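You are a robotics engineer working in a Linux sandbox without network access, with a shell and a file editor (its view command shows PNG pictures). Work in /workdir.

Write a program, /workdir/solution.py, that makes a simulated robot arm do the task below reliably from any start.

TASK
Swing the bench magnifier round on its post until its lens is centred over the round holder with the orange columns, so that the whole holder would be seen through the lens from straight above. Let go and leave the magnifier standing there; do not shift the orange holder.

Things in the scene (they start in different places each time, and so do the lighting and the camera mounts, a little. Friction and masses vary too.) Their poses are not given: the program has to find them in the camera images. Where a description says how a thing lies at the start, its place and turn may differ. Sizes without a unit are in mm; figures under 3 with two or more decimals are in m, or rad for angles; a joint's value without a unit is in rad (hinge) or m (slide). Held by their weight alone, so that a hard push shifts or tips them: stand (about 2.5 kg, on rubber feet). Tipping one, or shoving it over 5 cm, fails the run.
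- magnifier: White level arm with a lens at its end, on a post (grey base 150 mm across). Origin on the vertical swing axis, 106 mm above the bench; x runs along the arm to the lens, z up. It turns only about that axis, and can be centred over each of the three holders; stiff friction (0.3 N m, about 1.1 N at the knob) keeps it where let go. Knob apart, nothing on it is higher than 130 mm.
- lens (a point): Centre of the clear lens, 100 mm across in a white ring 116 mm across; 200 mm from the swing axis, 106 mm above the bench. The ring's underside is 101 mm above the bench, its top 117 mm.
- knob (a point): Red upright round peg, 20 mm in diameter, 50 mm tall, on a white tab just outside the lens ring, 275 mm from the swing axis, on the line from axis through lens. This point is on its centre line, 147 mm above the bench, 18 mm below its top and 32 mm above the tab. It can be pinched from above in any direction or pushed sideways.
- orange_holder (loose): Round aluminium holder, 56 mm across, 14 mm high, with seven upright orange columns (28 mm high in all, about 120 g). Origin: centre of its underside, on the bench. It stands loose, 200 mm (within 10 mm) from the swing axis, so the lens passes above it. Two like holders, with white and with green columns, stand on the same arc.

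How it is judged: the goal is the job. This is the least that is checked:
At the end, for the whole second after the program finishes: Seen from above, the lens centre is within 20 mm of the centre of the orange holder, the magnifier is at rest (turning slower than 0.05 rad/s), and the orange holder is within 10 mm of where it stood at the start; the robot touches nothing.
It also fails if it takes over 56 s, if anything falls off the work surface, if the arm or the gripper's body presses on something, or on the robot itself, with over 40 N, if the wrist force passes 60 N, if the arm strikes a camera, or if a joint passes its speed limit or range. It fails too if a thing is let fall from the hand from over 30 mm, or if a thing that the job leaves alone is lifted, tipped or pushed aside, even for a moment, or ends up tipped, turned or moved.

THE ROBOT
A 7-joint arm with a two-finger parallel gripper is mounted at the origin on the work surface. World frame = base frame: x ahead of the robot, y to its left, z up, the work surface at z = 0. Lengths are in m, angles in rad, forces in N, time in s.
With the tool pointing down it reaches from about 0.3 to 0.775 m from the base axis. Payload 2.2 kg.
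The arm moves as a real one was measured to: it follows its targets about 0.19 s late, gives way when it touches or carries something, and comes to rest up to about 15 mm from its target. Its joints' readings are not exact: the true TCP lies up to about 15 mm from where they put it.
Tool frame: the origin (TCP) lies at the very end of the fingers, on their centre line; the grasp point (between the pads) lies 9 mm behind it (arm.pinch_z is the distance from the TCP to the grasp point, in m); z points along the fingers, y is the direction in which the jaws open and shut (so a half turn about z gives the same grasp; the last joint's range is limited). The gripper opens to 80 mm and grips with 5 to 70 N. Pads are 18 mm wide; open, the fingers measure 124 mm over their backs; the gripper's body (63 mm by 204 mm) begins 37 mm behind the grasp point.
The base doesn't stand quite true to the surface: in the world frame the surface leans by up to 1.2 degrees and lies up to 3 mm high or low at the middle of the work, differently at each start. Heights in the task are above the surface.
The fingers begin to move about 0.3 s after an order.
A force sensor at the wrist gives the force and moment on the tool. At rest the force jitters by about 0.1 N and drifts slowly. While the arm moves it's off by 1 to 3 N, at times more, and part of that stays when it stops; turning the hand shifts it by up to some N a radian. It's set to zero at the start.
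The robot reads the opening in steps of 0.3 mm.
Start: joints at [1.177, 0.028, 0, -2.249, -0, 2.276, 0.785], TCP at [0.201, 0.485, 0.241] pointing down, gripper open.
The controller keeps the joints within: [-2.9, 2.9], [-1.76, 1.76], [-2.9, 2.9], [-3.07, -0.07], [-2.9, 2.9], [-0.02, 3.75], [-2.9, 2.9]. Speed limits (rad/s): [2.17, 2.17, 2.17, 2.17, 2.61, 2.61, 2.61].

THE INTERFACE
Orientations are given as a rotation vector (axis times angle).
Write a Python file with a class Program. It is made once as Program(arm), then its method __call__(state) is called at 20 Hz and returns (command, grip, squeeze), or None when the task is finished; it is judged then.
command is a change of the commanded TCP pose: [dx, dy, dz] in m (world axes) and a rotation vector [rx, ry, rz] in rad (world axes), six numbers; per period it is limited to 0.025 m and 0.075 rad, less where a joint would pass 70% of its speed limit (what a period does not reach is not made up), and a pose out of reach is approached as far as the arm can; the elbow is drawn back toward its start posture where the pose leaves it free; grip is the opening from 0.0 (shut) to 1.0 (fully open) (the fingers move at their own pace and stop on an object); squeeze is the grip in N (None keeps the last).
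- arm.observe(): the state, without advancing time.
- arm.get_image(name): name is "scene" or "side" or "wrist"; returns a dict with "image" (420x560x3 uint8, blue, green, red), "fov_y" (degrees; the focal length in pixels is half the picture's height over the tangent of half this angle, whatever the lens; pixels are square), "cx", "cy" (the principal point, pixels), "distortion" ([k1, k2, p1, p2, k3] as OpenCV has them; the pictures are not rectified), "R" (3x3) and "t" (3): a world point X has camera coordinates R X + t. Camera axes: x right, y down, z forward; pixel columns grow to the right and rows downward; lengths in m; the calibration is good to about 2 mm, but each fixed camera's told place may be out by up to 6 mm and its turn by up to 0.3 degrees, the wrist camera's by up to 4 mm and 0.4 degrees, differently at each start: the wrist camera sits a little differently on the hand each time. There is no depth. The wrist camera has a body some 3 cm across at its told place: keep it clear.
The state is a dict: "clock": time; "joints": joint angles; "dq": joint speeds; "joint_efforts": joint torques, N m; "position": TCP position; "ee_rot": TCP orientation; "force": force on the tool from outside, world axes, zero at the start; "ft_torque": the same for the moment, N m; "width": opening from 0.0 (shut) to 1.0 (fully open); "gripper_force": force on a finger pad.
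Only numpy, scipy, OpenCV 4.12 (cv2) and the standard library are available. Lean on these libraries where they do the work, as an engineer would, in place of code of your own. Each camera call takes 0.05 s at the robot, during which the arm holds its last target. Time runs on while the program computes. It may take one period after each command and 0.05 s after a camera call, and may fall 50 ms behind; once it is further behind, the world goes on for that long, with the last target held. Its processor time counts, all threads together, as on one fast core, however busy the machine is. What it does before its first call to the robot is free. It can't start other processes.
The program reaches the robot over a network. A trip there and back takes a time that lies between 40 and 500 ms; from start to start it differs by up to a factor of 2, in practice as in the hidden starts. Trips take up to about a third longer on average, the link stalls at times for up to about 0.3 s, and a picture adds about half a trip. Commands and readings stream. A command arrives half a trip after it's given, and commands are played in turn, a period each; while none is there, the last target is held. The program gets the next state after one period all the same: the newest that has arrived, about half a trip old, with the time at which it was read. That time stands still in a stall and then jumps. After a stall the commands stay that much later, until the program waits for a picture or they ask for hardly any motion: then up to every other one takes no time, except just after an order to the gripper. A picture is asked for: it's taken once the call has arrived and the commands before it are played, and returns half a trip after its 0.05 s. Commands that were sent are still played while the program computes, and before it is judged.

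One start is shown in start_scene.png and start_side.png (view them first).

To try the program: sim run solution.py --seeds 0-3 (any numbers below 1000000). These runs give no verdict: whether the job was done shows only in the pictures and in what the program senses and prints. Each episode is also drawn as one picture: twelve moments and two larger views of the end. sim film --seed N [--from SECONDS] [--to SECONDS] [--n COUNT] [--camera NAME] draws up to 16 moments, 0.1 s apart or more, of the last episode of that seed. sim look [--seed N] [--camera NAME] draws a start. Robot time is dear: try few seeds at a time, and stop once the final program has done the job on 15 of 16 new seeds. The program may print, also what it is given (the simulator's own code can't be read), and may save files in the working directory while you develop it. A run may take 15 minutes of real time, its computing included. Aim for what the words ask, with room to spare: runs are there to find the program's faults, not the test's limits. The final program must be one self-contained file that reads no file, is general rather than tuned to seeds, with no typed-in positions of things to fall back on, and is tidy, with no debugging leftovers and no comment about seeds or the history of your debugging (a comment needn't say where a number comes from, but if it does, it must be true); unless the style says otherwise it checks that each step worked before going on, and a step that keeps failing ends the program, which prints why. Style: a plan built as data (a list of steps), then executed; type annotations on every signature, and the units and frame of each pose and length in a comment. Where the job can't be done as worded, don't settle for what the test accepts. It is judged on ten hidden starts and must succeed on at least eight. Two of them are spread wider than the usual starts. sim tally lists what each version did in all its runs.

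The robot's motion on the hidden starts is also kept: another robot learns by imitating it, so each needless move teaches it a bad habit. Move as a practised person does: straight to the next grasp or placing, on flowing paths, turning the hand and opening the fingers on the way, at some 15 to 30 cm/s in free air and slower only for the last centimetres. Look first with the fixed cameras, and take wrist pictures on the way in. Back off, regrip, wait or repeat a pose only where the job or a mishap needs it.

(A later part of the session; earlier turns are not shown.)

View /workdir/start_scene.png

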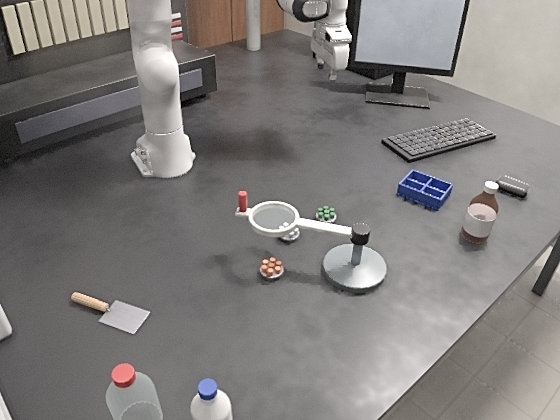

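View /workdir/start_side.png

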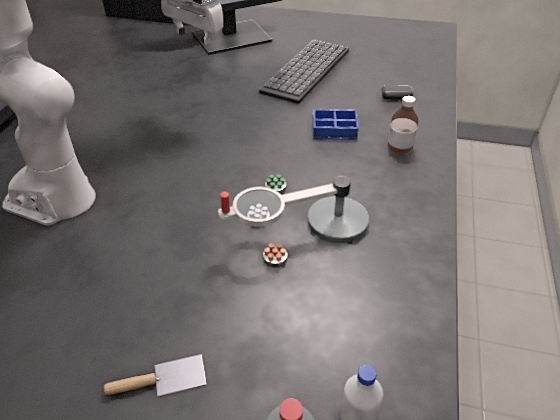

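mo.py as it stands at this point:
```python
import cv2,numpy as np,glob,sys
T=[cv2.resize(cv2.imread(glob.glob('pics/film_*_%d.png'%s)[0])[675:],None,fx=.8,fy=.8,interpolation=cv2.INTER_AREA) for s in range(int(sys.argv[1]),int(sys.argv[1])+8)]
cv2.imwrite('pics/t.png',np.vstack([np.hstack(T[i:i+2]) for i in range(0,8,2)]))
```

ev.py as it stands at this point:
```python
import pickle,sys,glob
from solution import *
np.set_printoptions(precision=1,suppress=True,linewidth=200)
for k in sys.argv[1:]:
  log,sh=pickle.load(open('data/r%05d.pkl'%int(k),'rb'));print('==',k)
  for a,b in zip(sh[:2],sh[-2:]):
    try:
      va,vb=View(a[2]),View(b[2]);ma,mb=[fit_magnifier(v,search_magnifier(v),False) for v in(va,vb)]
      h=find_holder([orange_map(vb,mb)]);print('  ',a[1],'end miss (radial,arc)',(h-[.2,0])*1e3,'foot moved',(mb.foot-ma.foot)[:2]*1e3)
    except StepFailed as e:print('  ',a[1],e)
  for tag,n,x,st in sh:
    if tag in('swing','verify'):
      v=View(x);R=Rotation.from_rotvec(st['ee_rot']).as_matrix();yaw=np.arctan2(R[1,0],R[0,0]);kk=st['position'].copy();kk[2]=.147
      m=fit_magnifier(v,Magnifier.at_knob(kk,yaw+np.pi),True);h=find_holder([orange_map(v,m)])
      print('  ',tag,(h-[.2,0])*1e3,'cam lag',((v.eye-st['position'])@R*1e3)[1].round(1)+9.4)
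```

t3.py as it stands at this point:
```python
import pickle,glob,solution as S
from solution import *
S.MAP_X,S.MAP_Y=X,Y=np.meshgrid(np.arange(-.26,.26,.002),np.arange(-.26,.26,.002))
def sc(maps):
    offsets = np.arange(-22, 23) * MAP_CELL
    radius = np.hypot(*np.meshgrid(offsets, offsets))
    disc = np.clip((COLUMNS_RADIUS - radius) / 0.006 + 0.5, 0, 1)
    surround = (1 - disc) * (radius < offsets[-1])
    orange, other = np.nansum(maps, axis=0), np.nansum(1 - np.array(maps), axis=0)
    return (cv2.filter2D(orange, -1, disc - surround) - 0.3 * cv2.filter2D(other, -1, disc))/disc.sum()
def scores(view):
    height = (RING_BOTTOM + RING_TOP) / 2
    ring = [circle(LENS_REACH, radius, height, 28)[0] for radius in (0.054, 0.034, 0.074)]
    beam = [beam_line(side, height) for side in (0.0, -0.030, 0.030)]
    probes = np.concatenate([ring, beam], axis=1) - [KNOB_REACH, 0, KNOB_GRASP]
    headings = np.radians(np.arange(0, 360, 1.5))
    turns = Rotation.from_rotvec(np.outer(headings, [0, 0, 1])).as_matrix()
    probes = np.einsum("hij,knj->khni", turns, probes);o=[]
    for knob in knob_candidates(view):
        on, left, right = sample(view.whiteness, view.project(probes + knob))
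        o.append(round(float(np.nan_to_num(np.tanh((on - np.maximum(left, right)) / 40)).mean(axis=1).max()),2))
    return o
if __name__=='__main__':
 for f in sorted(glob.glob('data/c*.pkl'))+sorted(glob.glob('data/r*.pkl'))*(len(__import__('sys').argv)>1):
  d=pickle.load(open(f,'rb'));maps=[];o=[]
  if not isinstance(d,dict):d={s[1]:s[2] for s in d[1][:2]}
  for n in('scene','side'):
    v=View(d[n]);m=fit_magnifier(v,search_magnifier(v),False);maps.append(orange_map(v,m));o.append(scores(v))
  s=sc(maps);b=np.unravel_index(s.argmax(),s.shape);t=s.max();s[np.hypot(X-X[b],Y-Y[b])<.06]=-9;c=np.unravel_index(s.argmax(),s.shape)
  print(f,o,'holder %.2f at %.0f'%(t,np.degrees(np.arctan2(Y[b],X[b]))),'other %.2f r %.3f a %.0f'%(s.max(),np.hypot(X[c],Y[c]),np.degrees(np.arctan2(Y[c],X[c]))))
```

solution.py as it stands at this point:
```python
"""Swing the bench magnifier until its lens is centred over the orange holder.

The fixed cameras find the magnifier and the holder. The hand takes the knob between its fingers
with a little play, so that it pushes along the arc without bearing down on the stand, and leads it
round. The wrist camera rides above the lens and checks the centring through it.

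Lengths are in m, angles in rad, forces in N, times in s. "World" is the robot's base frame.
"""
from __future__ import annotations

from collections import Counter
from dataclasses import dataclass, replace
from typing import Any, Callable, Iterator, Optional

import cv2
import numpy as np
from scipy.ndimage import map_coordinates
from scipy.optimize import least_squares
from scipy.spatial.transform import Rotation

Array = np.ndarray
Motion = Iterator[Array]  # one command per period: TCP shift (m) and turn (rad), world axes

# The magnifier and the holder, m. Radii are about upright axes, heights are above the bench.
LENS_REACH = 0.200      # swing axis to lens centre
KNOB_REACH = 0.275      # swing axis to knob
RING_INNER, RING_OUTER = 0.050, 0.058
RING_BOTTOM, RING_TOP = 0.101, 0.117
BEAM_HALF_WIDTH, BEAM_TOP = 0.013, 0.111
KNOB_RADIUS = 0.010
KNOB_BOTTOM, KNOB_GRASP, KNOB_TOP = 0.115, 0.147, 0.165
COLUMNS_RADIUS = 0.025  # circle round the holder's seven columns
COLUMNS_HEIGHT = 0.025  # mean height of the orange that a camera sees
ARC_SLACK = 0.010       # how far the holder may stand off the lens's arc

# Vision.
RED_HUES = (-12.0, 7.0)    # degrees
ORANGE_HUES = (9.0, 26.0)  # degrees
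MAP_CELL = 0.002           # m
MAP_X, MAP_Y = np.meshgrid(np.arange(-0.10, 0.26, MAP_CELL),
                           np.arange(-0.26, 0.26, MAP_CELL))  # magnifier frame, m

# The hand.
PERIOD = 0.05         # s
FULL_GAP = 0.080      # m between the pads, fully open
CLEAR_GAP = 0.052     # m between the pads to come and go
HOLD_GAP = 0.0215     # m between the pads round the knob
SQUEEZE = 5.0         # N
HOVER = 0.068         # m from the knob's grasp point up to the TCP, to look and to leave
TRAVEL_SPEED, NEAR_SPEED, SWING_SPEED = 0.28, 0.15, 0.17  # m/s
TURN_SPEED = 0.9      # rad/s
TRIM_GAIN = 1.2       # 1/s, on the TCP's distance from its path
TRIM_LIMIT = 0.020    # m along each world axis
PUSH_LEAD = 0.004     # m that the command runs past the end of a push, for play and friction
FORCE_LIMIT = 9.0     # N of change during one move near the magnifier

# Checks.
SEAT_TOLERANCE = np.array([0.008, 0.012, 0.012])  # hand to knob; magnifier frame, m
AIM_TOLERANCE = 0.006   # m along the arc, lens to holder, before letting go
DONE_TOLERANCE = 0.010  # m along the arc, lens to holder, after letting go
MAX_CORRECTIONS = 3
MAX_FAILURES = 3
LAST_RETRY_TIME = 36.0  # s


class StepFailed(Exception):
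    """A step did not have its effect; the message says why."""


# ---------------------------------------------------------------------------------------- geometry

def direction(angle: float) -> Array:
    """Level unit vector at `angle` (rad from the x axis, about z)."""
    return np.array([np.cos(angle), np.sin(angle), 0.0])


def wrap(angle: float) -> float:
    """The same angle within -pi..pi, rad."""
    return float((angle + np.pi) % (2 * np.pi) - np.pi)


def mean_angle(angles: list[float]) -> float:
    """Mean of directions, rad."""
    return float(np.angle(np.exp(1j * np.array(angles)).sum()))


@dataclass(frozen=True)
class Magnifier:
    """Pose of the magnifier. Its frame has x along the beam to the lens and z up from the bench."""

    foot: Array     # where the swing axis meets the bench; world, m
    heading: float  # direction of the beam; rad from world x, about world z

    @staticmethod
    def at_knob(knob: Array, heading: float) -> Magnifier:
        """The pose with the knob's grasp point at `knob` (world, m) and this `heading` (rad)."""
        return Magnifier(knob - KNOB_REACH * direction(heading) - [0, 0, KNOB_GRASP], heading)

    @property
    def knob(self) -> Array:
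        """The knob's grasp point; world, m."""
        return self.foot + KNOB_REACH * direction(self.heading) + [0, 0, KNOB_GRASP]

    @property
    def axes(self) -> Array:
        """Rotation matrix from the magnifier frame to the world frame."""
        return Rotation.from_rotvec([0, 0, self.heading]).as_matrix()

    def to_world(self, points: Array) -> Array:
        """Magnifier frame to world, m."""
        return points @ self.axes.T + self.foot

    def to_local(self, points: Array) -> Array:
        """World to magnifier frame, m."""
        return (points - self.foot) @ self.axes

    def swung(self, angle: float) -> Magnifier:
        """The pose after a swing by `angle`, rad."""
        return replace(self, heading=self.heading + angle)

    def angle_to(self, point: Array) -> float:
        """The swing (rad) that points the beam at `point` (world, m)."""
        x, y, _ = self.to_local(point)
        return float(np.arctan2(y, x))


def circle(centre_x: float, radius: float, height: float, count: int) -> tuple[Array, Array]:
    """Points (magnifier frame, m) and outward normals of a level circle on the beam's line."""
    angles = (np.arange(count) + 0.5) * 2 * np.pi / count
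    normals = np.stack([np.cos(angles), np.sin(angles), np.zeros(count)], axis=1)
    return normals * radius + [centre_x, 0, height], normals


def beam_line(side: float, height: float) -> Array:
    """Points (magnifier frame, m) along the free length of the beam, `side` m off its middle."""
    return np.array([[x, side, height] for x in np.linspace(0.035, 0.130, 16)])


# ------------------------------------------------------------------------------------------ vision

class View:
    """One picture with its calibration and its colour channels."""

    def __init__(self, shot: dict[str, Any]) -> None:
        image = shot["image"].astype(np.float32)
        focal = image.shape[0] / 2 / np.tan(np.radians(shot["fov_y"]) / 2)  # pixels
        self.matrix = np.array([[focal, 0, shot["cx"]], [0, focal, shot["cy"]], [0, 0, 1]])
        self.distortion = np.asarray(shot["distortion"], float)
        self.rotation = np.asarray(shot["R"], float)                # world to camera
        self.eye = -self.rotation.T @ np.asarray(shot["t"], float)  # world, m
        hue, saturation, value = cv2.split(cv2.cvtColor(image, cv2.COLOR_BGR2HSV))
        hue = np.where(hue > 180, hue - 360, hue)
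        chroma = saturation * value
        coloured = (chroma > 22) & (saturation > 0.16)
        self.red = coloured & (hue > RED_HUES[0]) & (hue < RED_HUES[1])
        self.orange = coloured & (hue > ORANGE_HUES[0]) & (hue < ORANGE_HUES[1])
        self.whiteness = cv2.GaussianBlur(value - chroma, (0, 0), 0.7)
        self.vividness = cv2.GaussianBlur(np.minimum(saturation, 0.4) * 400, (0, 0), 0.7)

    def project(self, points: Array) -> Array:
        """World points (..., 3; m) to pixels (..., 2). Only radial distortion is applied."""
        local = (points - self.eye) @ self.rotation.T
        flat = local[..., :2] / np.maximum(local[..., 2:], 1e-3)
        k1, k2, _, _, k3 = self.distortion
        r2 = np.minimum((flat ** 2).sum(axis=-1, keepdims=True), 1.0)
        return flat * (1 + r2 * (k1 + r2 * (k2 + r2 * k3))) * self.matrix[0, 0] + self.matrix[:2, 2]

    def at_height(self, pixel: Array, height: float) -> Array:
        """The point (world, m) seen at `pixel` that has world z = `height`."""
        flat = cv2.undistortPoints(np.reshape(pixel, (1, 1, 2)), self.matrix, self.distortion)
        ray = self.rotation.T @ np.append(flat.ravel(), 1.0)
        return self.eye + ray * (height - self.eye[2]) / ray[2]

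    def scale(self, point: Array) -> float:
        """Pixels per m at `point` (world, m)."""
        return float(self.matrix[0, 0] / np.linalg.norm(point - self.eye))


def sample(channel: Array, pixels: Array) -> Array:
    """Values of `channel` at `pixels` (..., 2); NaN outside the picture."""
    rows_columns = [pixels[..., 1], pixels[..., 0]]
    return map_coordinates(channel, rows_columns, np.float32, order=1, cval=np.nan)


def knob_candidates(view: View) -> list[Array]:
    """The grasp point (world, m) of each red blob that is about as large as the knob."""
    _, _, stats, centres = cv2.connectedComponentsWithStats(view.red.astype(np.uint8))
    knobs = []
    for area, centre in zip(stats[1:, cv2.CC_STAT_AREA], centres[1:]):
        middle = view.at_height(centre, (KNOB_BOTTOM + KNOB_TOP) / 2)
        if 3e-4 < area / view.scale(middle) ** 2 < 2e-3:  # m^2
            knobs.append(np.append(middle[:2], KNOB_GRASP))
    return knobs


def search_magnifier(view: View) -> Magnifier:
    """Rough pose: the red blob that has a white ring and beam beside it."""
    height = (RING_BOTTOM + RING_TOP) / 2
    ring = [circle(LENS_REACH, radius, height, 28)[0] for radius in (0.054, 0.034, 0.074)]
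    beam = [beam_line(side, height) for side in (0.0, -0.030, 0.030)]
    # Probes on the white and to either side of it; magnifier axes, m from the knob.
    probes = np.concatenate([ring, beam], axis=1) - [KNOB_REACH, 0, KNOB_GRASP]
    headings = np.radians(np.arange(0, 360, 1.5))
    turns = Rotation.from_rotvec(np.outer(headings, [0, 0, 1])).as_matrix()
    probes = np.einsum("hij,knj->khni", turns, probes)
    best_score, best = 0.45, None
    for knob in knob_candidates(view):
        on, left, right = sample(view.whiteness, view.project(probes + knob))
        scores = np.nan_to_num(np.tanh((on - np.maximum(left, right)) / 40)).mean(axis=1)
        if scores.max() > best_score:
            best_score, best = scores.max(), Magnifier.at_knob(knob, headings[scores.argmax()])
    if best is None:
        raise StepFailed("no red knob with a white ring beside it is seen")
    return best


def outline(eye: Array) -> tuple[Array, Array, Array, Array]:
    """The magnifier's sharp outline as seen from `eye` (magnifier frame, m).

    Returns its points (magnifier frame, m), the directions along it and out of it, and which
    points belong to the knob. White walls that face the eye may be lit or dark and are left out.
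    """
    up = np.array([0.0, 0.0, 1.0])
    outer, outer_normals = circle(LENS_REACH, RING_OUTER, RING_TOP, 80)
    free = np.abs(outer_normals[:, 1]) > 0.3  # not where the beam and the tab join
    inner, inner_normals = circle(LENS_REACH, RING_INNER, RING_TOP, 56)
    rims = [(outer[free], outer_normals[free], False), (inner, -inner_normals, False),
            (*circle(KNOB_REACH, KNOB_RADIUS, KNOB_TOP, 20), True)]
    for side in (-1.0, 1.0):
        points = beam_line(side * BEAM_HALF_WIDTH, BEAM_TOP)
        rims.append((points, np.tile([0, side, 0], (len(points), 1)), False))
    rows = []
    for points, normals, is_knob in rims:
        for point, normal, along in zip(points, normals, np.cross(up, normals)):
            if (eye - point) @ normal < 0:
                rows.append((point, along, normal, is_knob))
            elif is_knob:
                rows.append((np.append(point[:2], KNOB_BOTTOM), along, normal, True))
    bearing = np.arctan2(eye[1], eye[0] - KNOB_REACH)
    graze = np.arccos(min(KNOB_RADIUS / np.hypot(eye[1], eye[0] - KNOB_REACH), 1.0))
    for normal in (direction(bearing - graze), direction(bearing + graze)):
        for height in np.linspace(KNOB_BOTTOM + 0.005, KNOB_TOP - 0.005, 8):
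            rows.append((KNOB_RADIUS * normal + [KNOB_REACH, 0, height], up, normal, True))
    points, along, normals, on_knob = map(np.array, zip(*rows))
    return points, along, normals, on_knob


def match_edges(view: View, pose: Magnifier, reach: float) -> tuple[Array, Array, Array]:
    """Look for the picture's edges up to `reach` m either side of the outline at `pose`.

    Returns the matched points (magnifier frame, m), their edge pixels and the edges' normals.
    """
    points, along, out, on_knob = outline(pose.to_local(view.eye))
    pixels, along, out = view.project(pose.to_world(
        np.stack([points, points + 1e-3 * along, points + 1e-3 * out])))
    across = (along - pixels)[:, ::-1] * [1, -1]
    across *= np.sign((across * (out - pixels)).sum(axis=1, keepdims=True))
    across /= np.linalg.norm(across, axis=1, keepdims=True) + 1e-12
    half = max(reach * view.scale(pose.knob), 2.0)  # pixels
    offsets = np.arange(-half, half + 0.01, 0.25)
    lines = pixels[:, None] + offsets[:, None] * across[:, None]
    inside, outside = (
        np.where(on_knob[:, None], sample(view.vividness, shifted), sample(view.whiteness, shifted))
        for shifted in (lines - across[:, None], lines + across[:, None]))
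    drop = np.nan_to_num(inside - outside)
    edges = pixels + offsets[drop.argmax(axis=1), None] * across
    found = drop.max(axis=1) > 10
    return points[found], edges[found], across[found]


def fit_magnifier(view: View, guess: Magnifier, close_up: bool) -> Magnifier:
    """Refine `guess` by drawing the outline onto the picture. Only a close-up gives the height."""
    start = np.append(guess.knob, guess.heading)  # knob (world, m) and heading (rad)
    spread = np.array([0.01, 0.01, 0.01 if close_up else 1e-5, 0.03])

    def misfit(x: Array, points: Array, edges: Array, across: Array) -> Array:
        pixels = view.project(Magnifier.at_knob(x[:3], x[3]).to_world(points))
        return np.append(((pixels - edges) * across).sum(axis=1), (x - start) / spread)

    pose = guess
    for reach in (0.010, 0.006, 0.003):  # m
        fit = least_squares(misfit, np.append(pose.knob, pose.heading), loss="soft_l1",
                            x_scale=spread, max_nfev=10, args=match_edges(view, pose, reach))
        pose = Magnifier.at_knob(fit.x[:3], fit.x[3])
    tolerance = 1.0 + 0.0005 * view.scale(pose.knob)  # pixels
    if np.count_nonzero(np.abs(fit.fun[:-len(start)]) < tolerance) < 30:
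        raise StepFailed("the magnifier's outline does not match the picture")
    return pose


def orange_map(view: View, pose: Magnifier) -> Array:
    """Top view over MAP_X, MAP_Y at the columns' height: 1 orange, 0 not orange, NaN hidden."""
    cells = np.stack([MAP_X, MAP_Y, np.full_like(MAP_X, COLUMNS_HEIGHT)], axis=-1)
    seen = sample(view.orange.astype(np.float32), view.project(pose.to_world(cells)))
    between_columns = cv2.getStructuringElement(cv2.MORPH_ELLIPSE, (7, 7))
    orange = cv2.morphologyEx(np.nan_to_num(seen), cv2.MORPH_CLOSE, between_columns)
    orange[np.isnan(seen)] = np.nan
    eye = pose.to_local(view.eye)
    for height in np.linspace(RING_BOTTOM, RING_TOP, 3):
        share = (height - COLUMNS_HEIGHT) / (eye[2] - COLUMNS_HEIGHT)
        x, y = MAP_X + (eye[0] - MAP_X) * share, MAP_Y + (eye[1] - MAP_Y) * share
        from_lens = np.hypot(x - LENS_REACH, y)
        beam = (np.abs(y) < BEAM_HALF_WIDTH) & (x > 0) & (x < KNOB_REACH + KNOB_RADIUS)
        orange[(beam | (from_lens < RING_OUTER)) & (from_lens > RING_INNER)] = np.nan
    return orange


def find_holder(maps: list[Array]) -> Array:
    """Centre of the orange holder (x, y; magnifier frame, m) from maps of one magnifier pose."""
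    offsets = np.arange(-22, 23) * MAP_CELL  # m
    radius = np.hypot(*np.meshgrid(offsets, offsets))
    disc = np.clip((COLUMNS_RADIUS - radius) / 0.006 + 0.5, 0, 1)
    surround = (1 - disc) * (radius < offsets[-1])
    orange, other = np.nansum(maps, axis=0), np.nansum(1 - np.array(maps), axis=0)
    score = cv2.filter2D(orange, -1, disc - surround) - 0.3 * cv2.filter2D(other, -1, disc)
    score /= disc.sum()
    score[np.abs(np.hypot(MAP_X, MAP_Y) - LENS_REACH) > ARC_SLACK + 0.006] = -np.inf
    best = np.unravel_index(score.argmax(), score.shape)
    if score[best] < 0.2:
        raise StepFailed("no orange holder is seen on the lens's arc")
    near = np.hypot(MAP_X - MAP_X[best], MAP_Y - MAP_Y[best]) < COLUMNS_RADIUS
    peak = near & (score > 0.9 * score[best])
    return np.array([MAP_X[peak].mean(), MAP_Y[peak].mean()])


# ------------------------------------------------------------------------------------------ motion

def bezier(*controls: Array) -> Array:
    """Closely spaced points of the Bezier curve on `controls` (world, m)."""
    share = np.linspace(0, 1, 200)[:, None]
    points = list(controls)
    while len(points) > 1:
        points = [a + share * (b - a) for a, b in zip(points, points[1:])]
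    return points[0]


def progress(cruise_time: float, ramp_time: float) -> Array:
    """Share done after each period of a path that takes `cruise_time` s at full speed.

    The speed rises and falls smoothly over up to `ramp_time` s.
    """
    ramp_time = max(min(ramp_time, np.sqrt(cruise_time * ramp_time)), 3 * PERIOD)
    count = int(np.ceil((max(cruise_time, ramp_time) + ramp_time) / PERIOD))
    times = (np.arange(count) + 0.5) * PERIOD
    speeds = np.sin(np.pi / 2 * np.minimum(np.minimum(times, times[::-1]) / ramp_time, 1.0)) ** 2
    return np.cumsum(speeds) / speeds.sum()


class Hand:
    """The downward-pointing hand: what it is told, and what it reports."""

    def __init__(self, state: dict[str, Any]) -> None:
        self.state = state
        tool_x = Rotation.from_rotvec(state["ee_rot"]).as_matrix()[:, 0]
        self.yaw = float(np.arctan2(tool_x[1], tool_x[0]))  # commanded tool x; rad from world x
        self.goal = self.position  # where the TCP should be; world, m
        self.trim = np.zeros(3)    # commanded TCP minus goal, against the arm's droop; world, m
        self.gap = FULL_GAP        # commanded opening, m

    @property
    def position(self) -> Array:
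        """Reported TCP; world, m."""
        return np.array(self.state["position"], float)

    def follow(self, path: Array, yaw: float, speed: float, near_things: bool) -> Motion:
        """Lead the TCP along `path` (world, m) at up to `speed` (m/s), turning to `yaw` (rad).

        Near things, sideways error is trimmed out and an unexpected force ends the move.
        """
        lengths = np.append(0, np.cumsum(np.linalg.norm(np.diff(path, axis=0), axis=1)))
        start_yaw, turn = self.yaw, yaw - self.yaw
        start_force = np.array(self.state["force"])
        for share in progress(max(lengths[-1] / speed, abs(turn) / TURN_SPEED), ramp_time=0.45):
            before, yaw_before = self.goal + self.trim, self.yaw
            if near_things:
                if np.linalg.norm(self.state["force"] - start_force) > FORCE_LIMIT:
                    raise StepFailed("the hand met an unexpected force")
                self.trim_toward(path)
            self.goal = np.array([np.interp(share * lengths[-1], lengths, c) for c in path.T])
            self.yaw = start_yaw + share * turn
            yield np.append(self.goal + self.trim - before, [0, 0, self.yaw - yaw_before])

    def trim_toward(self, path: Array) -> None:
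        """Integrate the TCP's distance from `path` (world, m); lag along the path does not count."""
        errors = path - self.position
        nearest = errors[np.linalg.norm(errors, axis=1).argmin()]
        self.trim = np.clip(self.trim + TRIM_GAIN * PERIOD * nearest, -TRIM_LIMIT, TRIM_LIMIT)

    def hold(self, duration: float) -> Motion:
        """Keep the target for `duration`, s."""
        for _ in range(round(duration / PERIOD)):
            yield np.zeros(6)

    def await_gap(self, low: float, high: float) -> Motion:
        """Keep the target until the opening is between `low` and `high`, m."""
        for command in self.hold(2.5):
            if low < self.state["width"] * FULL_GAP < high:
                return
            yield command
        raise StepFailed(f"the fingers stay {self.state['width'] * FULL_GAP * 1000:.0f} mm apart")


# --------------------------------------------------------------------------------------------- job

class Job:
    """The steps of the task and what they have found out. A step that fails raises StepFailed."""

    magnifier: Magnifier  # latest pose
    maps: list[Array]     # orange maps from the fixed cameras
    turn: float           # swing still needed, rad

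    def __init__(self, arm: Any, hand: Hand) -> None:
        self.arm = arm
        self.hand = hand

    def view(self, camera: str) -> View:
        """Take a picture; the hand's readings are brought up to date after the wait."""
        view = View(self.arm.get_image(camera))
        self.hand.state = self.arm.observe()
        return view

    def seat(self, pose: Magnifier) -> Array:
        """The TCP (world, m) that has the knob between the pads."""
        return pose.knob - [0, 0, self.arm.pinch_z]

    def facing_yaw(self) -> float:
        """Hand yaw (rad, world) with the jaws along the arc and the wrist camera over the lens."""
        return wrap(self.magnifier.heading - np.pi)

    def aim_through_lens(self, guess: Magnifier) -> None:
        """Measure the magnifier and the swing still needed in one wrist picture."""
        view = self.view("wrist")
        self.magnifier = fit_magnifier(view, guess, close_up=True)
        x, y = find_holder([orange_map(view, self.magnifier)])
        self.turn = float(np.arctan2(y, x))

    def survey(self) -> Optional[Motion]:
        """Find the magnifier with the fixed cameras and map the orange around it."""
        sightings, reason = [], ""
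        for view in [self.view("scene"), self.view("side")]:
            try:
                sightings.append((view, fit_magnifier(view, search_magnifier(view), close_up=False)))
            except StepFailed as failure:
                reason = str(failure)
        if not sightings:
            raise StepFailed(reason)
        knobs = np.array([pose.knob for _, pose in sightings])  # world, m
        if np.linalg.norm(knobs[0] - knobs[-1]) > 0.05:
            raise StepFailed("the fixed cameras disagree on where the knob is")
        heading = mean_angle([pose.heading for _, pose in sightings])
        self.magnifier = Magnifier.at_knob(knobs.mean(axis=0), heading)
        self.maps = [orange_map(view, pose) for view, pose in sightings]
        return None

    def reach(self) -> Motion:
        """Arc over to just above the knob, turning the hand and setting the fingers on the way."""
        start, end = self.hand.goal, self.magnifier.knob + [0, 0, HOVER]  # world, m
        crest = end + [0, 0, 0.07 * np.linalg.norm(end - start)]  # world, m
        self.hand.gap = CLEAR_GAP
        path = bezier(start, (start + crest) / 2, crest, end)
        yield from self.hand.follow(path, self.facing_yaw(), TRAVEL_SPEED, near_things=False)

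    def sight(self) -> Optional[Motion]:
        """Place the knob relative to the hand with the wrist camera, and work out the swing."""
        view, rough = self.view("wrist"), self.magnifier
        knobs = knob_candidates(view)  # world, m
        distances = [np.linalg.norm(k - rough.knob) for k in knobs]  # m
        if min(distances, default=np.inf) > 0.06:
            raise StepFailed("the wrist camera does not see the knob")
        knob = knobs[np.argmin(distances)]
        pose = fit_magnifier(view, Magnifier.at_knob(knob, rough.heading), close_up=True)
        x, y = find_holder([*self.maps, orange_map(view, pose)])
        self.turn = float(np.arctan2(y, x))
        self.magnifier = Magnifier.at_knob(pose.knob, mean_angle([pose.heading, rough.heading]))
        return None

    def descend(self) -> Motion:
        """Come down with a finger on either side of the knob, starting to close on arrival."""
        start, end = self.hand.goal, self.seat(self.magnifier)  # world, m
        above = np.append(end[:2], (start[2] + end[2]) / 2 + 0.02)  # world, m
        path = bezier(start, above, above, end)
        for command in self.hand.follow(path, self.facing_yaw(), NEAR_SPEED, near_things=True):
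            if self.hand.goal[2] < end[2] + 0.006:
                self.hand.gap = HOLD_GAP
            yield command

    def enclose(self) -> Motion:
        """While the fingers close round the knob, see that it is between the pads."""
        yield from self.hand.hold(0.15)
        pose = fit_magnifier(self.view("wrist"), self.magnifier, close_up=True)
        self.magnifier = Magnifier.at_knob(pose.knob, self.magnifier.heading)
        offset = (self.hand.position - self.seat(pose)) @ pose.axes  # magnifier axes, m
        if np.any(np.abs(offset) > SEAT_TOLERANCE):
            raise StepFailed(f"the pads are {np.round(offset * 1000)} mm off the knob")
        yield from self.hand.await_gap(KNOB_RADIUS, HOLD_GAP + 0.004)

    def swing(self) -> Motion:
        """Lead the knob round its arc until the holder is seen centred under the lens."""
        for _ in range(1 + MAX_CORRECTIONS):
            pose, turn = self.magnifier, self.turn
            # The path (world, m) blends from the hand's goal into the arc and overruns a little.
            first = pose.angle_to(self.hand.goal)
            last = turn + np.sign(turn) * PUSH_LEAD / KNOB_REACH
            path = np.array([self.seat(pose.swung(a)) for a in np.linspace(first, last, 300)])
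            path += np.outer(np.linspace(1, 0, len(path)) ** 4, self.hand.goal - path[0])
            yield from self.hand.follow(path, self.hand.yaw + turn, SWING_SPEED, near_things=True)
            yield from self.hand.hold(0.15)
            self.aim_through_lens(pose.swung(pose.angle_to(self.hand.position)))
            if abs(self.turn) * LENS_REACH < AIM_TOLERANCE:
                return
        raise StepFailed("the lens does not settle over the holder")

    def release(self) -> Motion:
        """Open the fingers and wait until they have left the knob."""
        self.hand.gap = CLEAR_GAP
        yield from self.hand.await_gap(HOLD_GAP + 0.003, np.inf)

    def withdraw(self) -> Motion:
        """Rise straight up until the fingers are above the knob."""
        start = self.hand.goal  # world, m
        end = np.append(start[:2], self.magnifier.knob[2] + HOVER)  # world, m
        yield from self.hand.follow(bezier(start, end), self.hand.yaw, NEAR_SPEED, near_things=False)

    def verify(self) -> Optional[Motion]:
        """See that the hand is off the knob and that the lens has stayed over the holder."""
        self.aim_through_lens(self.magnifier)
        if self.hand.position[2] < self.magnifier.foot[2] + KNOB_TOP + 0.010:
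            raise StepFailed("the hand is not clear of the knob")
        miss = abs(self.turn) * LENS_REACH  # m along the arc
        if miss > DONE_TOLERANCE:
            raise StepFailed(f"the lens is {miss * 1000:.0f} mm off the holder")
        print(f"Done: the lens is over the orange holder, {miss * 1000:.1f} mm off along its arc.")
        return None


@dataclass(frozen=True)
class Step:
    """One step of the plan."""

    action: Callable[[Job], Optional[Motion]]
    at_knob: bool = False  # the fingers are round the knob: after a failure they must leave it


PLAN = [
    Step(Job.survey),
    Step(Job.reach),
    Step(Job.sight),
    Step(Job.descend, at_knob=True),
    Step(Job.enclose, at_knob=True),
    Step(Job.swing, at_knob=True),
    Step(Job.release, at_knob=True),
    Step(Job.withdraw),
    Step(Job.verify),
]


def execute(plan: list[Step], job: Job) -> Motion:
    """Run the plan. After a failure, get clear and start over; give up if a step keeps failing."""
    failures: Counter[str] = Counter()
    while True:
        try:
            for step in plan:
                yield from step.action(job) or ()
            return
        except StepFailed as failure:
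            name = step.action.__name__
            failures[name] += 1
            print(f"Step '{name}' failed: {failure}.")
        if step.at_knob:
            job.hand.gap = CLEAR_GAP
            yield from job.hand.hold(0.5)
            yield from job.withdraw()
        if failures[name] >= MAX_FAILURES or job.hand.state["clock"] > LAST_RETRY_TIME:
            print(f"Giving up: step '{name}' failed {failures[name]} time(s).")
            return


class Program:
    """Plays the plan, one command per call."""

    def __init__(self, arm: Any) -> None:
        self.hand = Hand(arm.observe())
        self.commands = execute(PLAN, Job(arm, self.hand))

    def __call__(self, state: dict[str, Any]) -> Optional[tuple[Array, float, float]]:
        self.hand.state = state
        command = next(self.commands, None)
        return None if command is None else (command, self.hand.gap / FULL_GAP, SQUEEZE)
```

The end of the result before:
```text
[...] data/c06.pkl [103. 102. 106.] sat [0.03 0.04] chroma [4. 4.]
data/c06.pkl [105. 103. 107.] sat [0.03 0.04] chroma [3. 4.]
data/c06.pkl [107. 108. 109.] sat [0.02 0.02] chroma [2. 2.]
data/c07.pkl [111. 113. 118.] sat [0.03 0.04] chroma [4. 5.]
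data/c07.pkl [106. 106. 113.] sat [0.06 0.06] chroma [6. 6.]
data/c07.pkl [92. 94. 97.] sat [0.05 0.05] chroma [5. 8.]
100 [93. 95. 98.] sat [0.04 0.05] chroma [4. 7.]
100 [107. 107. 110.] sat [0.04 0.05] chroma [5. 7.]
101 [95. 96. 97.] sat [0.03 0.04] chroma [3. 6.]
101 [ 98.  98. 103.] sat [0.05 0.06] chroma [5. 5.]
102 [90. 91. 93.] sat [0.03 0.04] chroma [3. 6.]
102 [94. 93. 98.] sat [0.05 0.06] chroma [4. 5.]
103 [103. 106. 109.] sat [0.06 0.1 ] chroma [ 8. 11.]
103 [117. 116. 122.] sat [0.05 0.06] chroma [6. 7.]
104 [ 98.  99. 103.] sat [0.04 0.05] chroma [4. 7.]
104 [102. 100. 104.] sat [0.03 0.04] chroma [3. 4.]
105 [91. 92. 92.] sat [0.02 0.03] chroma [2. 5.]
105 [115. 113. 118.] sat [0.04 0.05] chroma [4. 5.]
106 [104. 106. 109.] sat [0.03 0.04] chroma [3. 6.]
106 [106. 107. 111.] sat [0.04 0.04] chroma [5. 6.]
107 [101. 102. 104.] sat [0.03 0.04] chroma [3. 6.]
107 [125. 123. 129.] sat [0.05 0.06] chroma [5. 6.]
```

```bash
cd /workdir; sed -i 's/^ORANGE_HUES = (9.0, 26.0)  # degrees/ORANGE_HUES = (9.0, 45.0)  # degrees; brightly lit orange looks yellowish/' solution.py; grep -n HUES solution.py | head -2; python3 t3.py all | cut -c1-160; sim run solution.py --seeds 200-207 | grep -v -e drawn -e printed; python3 mo.py 200
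```

View /workdir/pics/t.png

```text
37:RED_HUES = (-12.0, 7.0)    # degrees
38:ORANGE_HUES = (9.0, 45.0)  # degrees; brightly lit orange looks yellowish
data/c00.pkl [[-0.04, 0.93, 0.05], [0.94, 0.06]] holder 0.61 at -14 other -0.11 r 0.153 a -29
data/c01.pkl [[0.05, 0.87, 0.04], [0.94, 0.18]] holder 1.26 at -59 other 0.17 r 0.211 a -171
data/c02.pkl [[0.02, 0.04, 0.9, 0.07], [0.84, 0.05]] holder 1.06 at -66 other -0.02 r 0.098 a -62
data/c03.pkl [[0.93, 0.06], [0.9, 0.13]] holder 0.80 at -21 other -0.03 r 0.110 a -53
data/c04.pkl [[0.89, 0.0], [0.91, 0.12]] holder 1.27 at 19 other 0.00 r 0.356 a 134
data/c05.pkl [[0.12, -0.01, 0.91, 0.17], [0.82]] holder 1.44 at 26 other -0.00 r 0.119 a -65
data/c06.pkl [[-0.02, 0.91, 0.05], [0.94, 0.1]] holder 0.84 at -17 other -0.01 r 0.108 a -60
data/c07.pkl [[0.81, -0.02], [0.84, 0.12]] holder 1.27 at 15 other -0.01 r 0.106 a -65
data/r20071.pkl [[0.02, 0.04, 0.9, 0.07], [0.84, 0.05]] holder 1.06 at -66 other -0.02 r 0.098 a -62
data/r26678.pkl [[0.89, 0.0], [0.91, 0.12]] holder 1.27 at 19 other 0.00 r 0.356 a 134
data/r29031.pkl [[0.93, 0.06], [0.9, 0.13]] holder 0.80 at -21 other -0.03 r 0.110 a -53
data/r33193.pkl [[0.12, -0.01, 0.91, 0.17], [0.82]] holder 1.44 at 26 other -0.00 r 0.119 a -65
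data/r94386.pkl [[0.05, 0.87, 0.04], [0.94, 0.18]] holder 1.26 at -59 other 0.17 r 0.211 a -171
data/r98909.pkl [[-0.04, 0.93, 0.05], [0.94, 0.06]] holder 0.61 at -14 other -0.11 r 0.153 a -29
seed 200: ran (9.12 s)
  peaks (forces smoothed over 0.04 s; joint_speed as a share of its limit): {'wrist_N': 2.4, 'joint_speed': 0.34}
    Done: the lens is over the orange holder, 3.0 mm off along its arc.
seed 201: ran (14.37 s)
  peaks (forces smoothed over 0.04 s; joint_speed as a share of its limit): {'wrist_N': 2.43, 'joint_speed': 0.29}
    Step 'swing' failed: the magnifier's outline does not match the picture.
    Done: the lens is over the orange holder, 1.0 mm off along its arc.
seed 202: ran (12.01 s)
  peaks (forces smoothed over 0.04 s; joint_speed as a share of its limit): {'wrist_N': 2.35, 'joint_speed': 0.38}
    Done: the lens is over the orange holder, 1.0 mm off along its arc.
seed 203: ran (9.32 s, 0.07 s of it while the program computed)
  peaks (forces smoothed over 0.04 s; joint_speed as a share of its limit): {'wrist_N': 2.22, 'joint_speed': 0.29}
    Done: the lens is over the orange holder, 5.2 mm off along its arc.
seed 204: ran (10.54 s, 0.07 s of it while the program computed)
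  peaks (forces smoothed over 0.04 s; joint_speed as a share of its limit): {'wrist_N': 2.33, 'joint_speed': 0.36}
    Done: the lens is over the orange holder, 7.1 mm off along its arc.
seed 205: ran (9.7 s, 0.05 s of it while the program computed)
  peaks (forces smoothed over 0.04 s; joint_speed as a share of its limit): {'wrist_N': 2.61, 'joint_speed': 0.31}
    Done: the lens is over the orange holder, 1.0 mm off along its arc.
seed 206: ran (9.34 s)
  peaks (forces smoothed over 0.04 s; joint_speed as a share of its limit): {'wrist_N': 2.38, 'joint_speed': 0.28}
    Done: the lens is over the orange holder, 3.5 mm off along its arc.
seed 207: ran (12.01 s)
  peaks (forces smoothed over 0.04 s; joint_speed as a share of its limit): {'wrist_N': 2.41, 'joint_speed': 0.37}
    Done: the lens is over the orange holder, 0.0 mm off along its arc.
8 run
```

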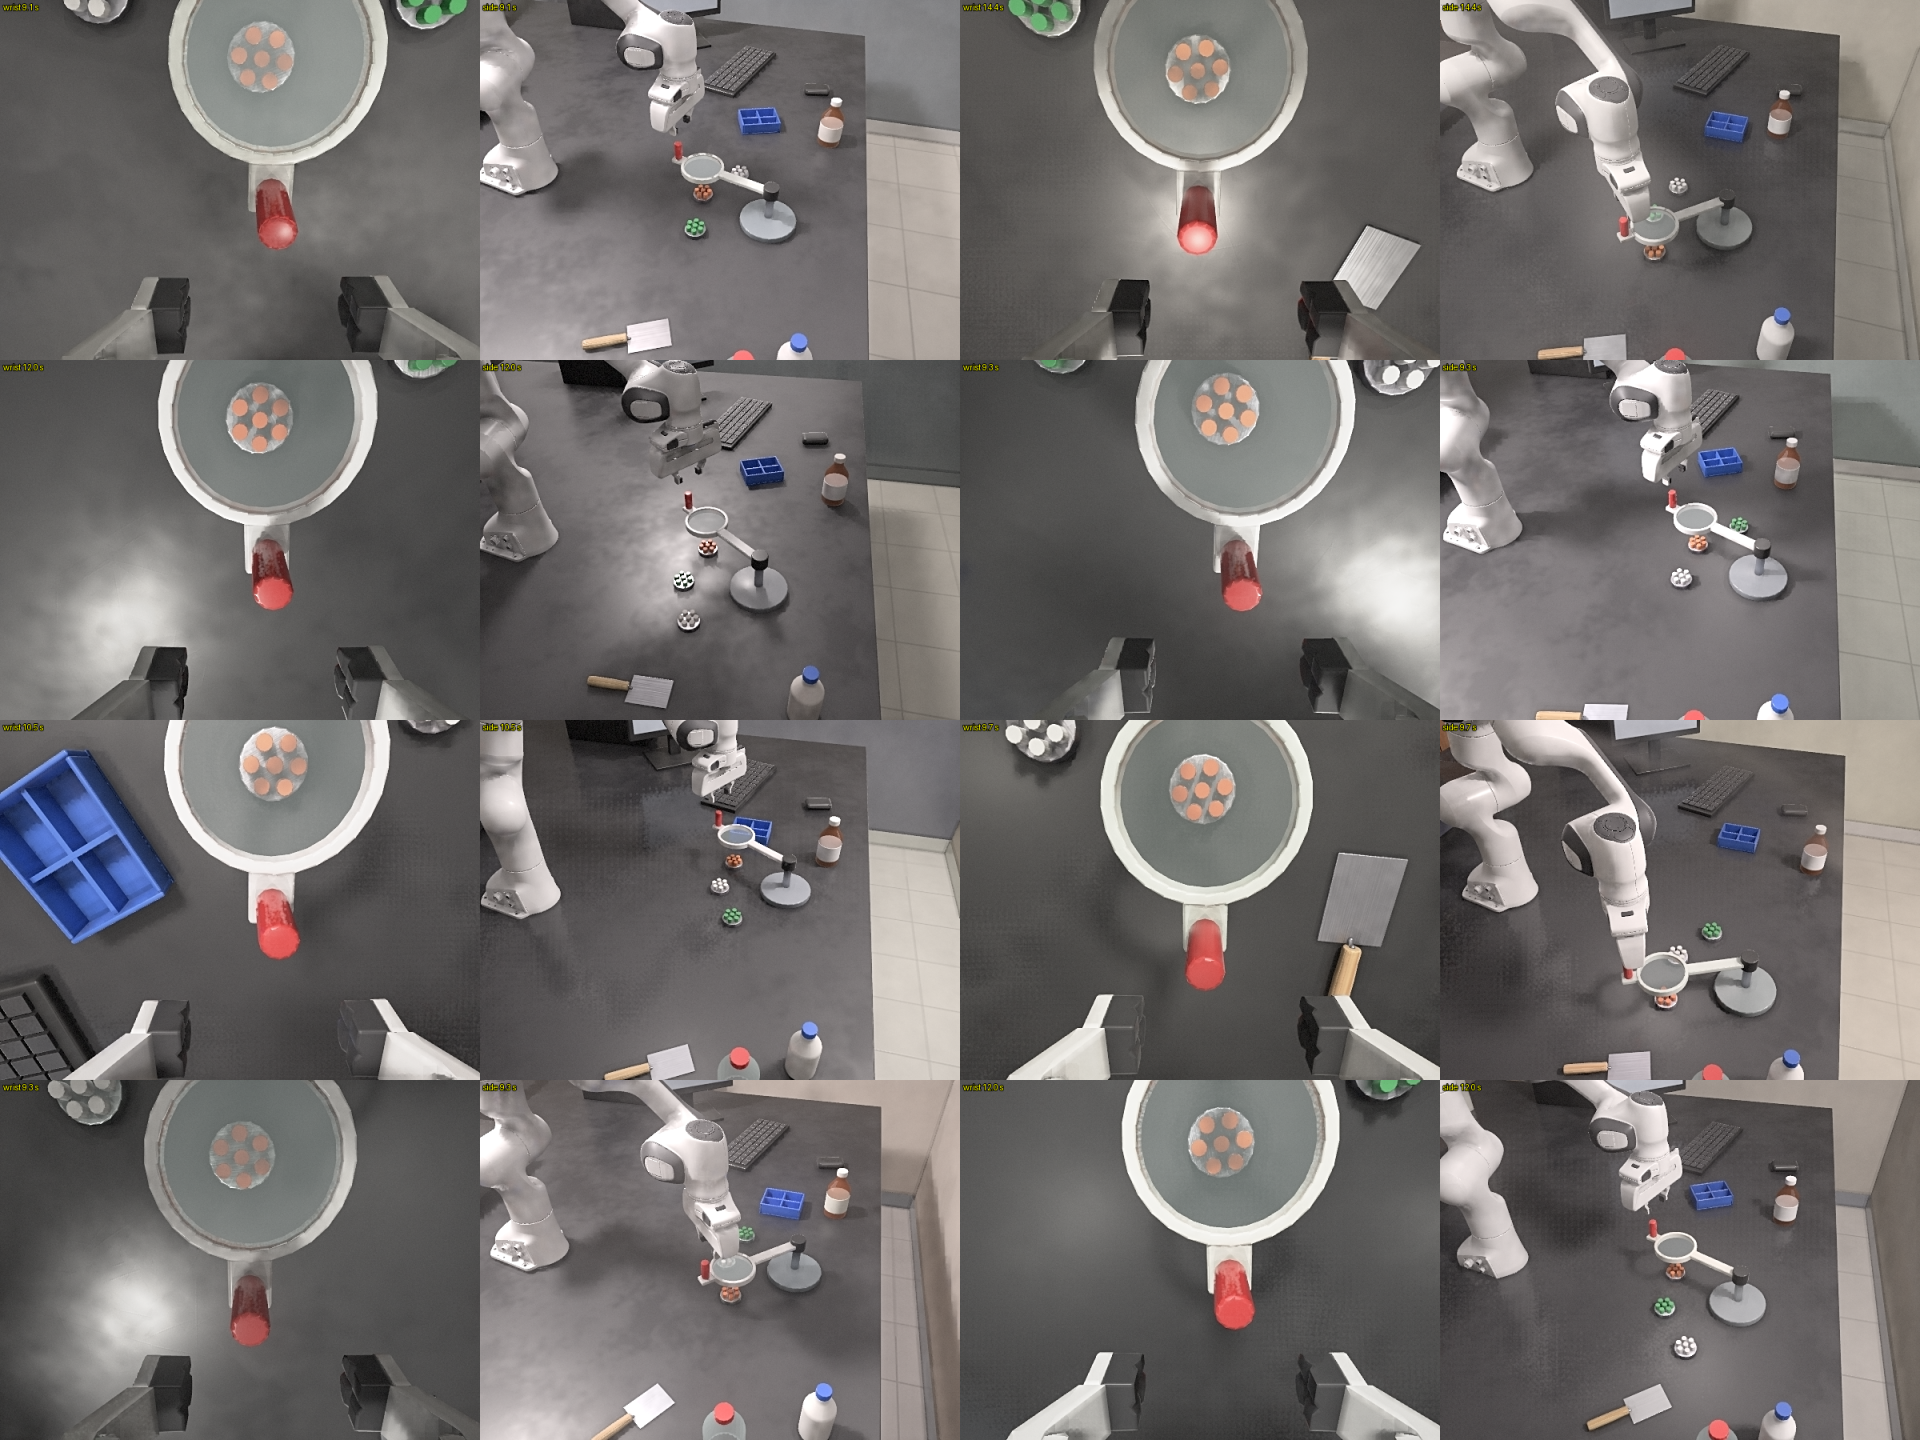

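```bash
cd /workdir; sh mkdev.sh; for s in 201 204 206; do sim run dev.py --seeds $s | grep -v drawn; done > o.txt; cat o.txt; ids=$(grep -oP ' id \K\d+' o.txt); python3 ev.py $ids
cat > t4.py <<'E'
import pickle,sys,t3
import solution as S
from solution import *
T=[]
for k in sys.argv[1:]:
  log,sh=pickle.load(open('data/r%05d.pkl'%int(k),'rb'))
  for tag,n,x,st in sh:
    if tag in('enclose','swing'):
      v=View(x);R=Rotation.from_rotvec(st['ee_rot']).as_matrix();yaw=np.arctan2(R[1,0],R[0,0]);kk=st['position']+[0,0,.009]
      m=Magnifier.at_knob(kk,yaw+np.pi)
      try:m=fit_magnifier(v,m,True)
      except StepFailed as e:print(e)
      p,e,a=match_edges(v,m,.003);res=((v.project(m.to_world(p))-e)*a).sum(1);tol=1+.0005*v.scale(m.knob)
      print(k,tag,len(p),(abs(res)<tol).sum(),'holder %.2f'%t3.sc([orange_map(v,m)]).max())
      im=x['image'].copy();im[v.orange]=(0,255,255)
      for q in v.project(m.to_world(outline(m.to_local(v.eye))[0])):cv2.circle(im,tuple(q.astype(int)),1,(255,0,0),-1)
      for q,r in zip(e,res):cv2.circle(im,tuple(q.astype(int)),2,(0,255,0) if abs(r)<tol else (0,0,255),-1)
      T.append(im)
T+=[T[0]*0]*(-len(T)%3)
cv2.imwrite('pics/t.png',np.vstack([np.hstack(T[i:i+3]) for i in range(0,len(T),3)]))
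E
python3 t4.py $ids
```

View /workdir/pics/t.png

```text
seed 201: ran (14.82 s, 0.11 s of it while the program computed)
  peaks (forces smoothed over 0.04 s; joint_speed as a share of its limit): {'wrist_N': 2.42, 'joint_speed': 0.28}
  printed:
    survey 0.33 knob [ 432.1 -164.3  147. ] h -2.670 turn 0.000 hand [ -89.9 -682.8  103.8] trim [0. 0. 0.]
    sight 3.54 knob [ 427.9 -175.4  141.8] h -2.691 turn 0.291 hand [ -2.4 -11.9  87.3] trim [0. 0. 0.]
    enclose 5.11 knob [ 428.1 -171.7  142.3] h -2.691 turn 0.291 hand [ 1.3  3.8 -1. ] trim [ 2.3 -0.2 -0.7]
    Step 'swing' failed: the magnifier's outline does not match the picture.
    survey 8.51 knob [ 478.3 -231.7  147. ] h -2.374 turn 0.291 hand [ 4.  10.1 68.9] trim [ 1.9 -0.4 -0.9]
    sight 9.12 knob [ 470.9 -243.5  141.4] h -2.394 turn 0.011 hand [-17.2   2.7  75.1] trim [ 1.9 -0.4 -0.9]
    enclose 10.68 knob [ 471.6 -240.6  141.8] h -2.394 turn 0.011 hand [ 5.2 -2.3  0.9] trim [-3.  -0.3  1.2]
    swing 11.38 knob [ 470.9 -239.6  141.8] h -2.419 turn -0.005 hand [2.1 2.1 2.9] trim [-1.1 -0.7  0.6]
    Done: the lens is over the orange holder, 1.0 mm off along its arc.
    verify 13.11 knob [ 470.2 -242.9  140.8] h -2.415 turn -0.005 hand [-5.5  9.8 75.7] trim [-1.1 -0.7  0.6]
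    id 712 wrist pics 7
1 run
seed 204: ran (10.98 s, 0.05 s of it while the program computed)
  peaks (forces smoothed over 0.04 s; joint_speed as a share of its limit): {'wrist_N': 2.34, 'joint_speed': 0.36}
  printed:
    survey 0.42 knob [467.4  85.7 147. ] h -2.685 turn 0.000 hand [  62.2 -475.2  103.8] trim [0. 0. 0.]
    sight 3.14 knob [472.9  73.4 150.6] h -2.694 turn -0.972 hand [  7.4 -10.6  76.4] trim [0. 0. 0.]
    enclose 4.72 knob [472.1  75.9 150.6] h -2.694 turn -0.972 hand [-1.7  2.9 -0.9] trim [ 3.5  2.7 -0.8]
    swing 7.27 knob [485.5 328.7 154.1] h -3.636 turn 0.028 hand [ 3.6 -1.4 -4.5] trim [ 0.7  0.2 -1.8]
    Done: the lens is over the orange holder, 7.1 mm off along its arc.
    verify 9.12 knob [487.6 328.  154.1] h -3.650 turn 0.035 hand [ 4.6 -8.4 72.6] trim [ 0.7  0.2 -1.8]
    id 29516 wrist pics 4
1 run
seed 206: ran (9.85 s, 0.06 s of it while the program computed)
  peaks (forces smoothed over 0.04 s; joint_speed as a share of its limit): {'wrist_N': 2.37, 'joint_speed': 0.27}
  printed:
    survey 0.38 knob [489.2 -36.7 147. ] h -2.625 turn 0.000 hand [  -8.1 -595.3  103.8] trim [0. 0. 0.]
    sight 3.31 knob [492.8 -43.3 144.3] h -2.641 turn 0.256 hand [ 8.5 -8.7 85.6] trim [0. 0. 0.]
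    enclose 4.88 knob [492.3 -40.1 144.7] h -2.641 turn 0.256 hand [-0.4  3.7 -1.2] trim [ 3.6  1.  -0.3]
    swing 6.18 knob [ 534.3 -100.5  145. ] h -2.389 turn -0.023 hand [-1.6  1.4  0.8] trim [ 2.8  0.5 -0.6]
    Done: the lens is over the orange holder, 3.5 mm off along its arc.
    verify 8.04 knob [ 533.7 -103.6  144.8] h -2.387 turn -0.018 hand [-10.7   3.8  73.8] trim [ 2.8  0.5 -0.6]
    id 71477 wrist pics 4
1 run
== 712
   scene end miss (radial,arc) [-0.4  3.6] foot moved [-0.6 -0.8]
   side end miss (radial,arc) [3.2 6.8] foot moved [-0.8 -2.6]
   swing [ 2.3 -1.1] cam lag -1.0
   swing [ 2.3 -1.1] cam lag -0.29999999999999893
   verify [ 2. -1.] cam lag 0.5999999999999996
== 29516
   scene end miss (radial,arc) [-4.6  9.4] foot moved [2.2 0.7]
   side end miss (radial,arc) [-2.2  8.9] foot moved [3.3 3.9]
   swing [-2.7  5.5] cam lag 1.0
   verify [-2.6  7. ] cam lag -0.5
== 71477
   scene end miss (radial,arc) [ 0.  -0.4] foot moved [-0.5 -0.6]
   side end miss (radial,arc) [4.5 3.3] foot moved [ 0.6 -2.1]
   swing [ 1.8 -4.6] cam lag 0.20000000000000107
   verify [ 1.5 -3.5] cam lag 0.5999999999999996
712 enclose 60 49 holder 0.68
712 swing 63 49 holder 0.67
712 enclose 62 48 holder 0.68
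712 swing 65 46 holder 0.66
29516 enclose 63 54 holder 0.00
29516 swing 63 54 holder 0.70
71477 enclose 63 49 holder 0.67
71477 swing 65 49 holder 0.64
```

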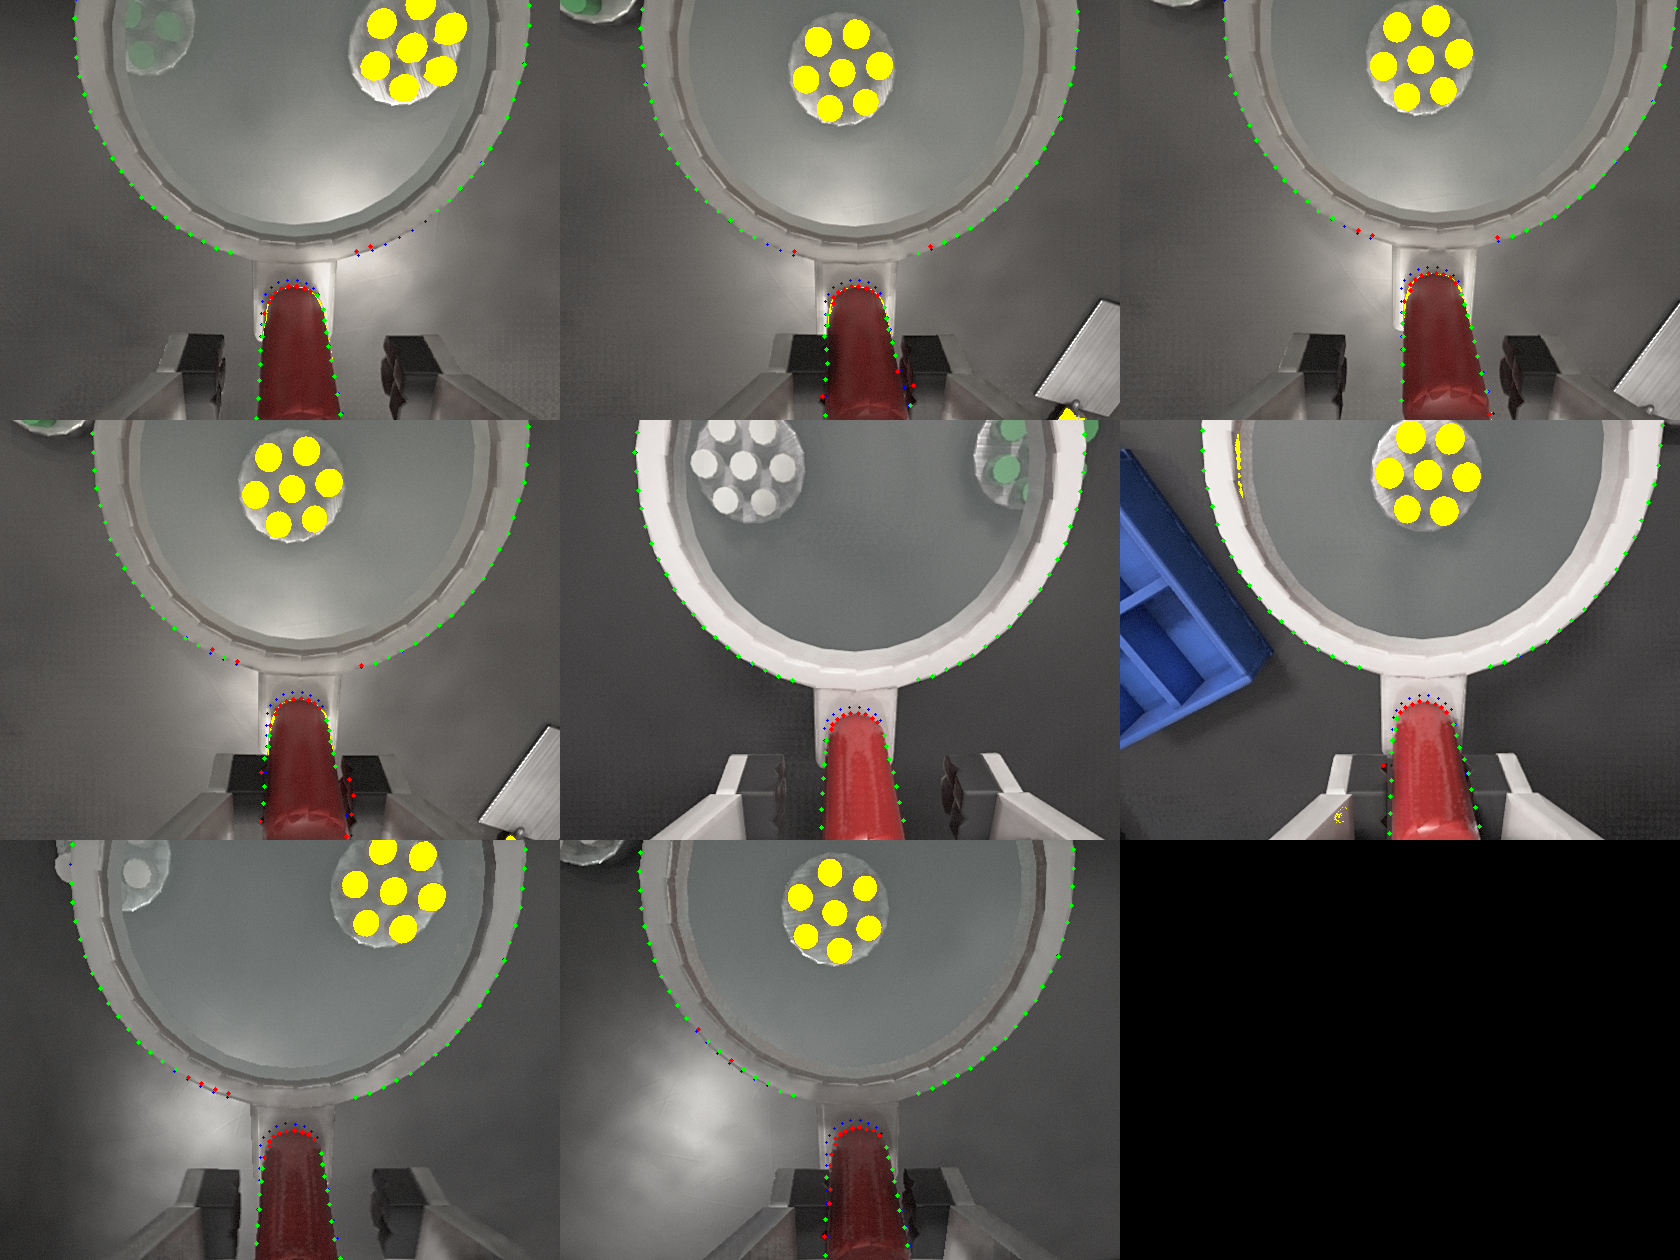

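```bash
cd /workdir; cp solution.py old.py; python3 - <<'E'
s=open('solution.py').read()
a=s.index("    pose = guess\n    for reach in");b=s.index("def orange_map")
s=s[:a]+'''    # A wide first search can catch the ring's inner wall and a narrow one can fall short: try both.
    tolerance = 1.0 + 0.0005 * view.scale(guess.knob)  # pixels
    best_count, best = 30, None
    for reaches in ((0.010, 0.006, 0.003), (0.005, 0.004, 0.003)):  # m
        pose = guess
        for reach in reaches:
            fit = least_squares(misfit, np.append(pose.knob, pose.heading), loss="soft_l1",
                                x_scale=spread, max_nfev=10, args=match_edges(view, pose, reach))
            pose = Magnifier.at_knob(fit.x[:3], fit.x[3])
        count = np.count_nonzero(np.abs(fit.fun[:-len(start)]) < tolerance)
        if count > best_count:
            best_count, best = count, pose
    if best is None:
        raise StepFailed("the magnifier's outline does not match the picture")
    return best


'''+s[b:]
open('solution.py','w').write(s)
E
cat > t5.py <<'E'
import pickle,sys,glob,time,importlib,numpy as np
import solution as N
from scipy.spatial.transform import Rotation
for name in sys.argv[1:]:
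 S=importlib.import_module(name);rng=np.random.default_rng(0);n=bad=fail=0;tt=0
 for f in sorted(glob.glob('data/r*.pkl')):
  log,sh=pickle.load(open(f,'rb'))
  for tag,_,x,st in sh:
    if tag in('enclose','swing','sight','verify'):
      v=S.View(x);R=Rotation.from_rotvec(st['ee_rot']).as_matrix();yaw=np.arctan2(R[1,0],R[0,0]);kk=st['position']+[0,0,.009]
      if tag in('sight','verify'):kk=S.knob_candidates(v)[0]
      m=N.Magnifier.at_knob(kk,yaw+np.pi)
      try:m=N.fit_magnifier(v,N.fit_magnifier(v,m,True),True)
      except N.StepFailed:print('ref fail',f,tag);continue
      b=0
      for i in range(8):
        g=S.Magnifier.at_knob(m.knob+rng.uniform(-1,1,3)*[.005,.005,.008],m.heading+rng.uniform(-.04,.04));n+=1
        t=time.process_time()
        try:
          r=S.fit_magnifier(v,g,True)
          if np.linalg.norm(r.knob-m.knob)>.003:bad+=1;b+=1
        except S.StepFailed:fail+=1;b+=1
        tt+=time.process_time()-t
      if b:print('  ',f,tag,b)
 print(name,n,'bad',bad,'fail',fail,'t',tt/n)
E
python3 t5.py old solution
```

```text
old 376 bad 0 fail 0 t 0.01945485506648936
solution 376 bad 0 fail 0 t 0.038612905207446764
```

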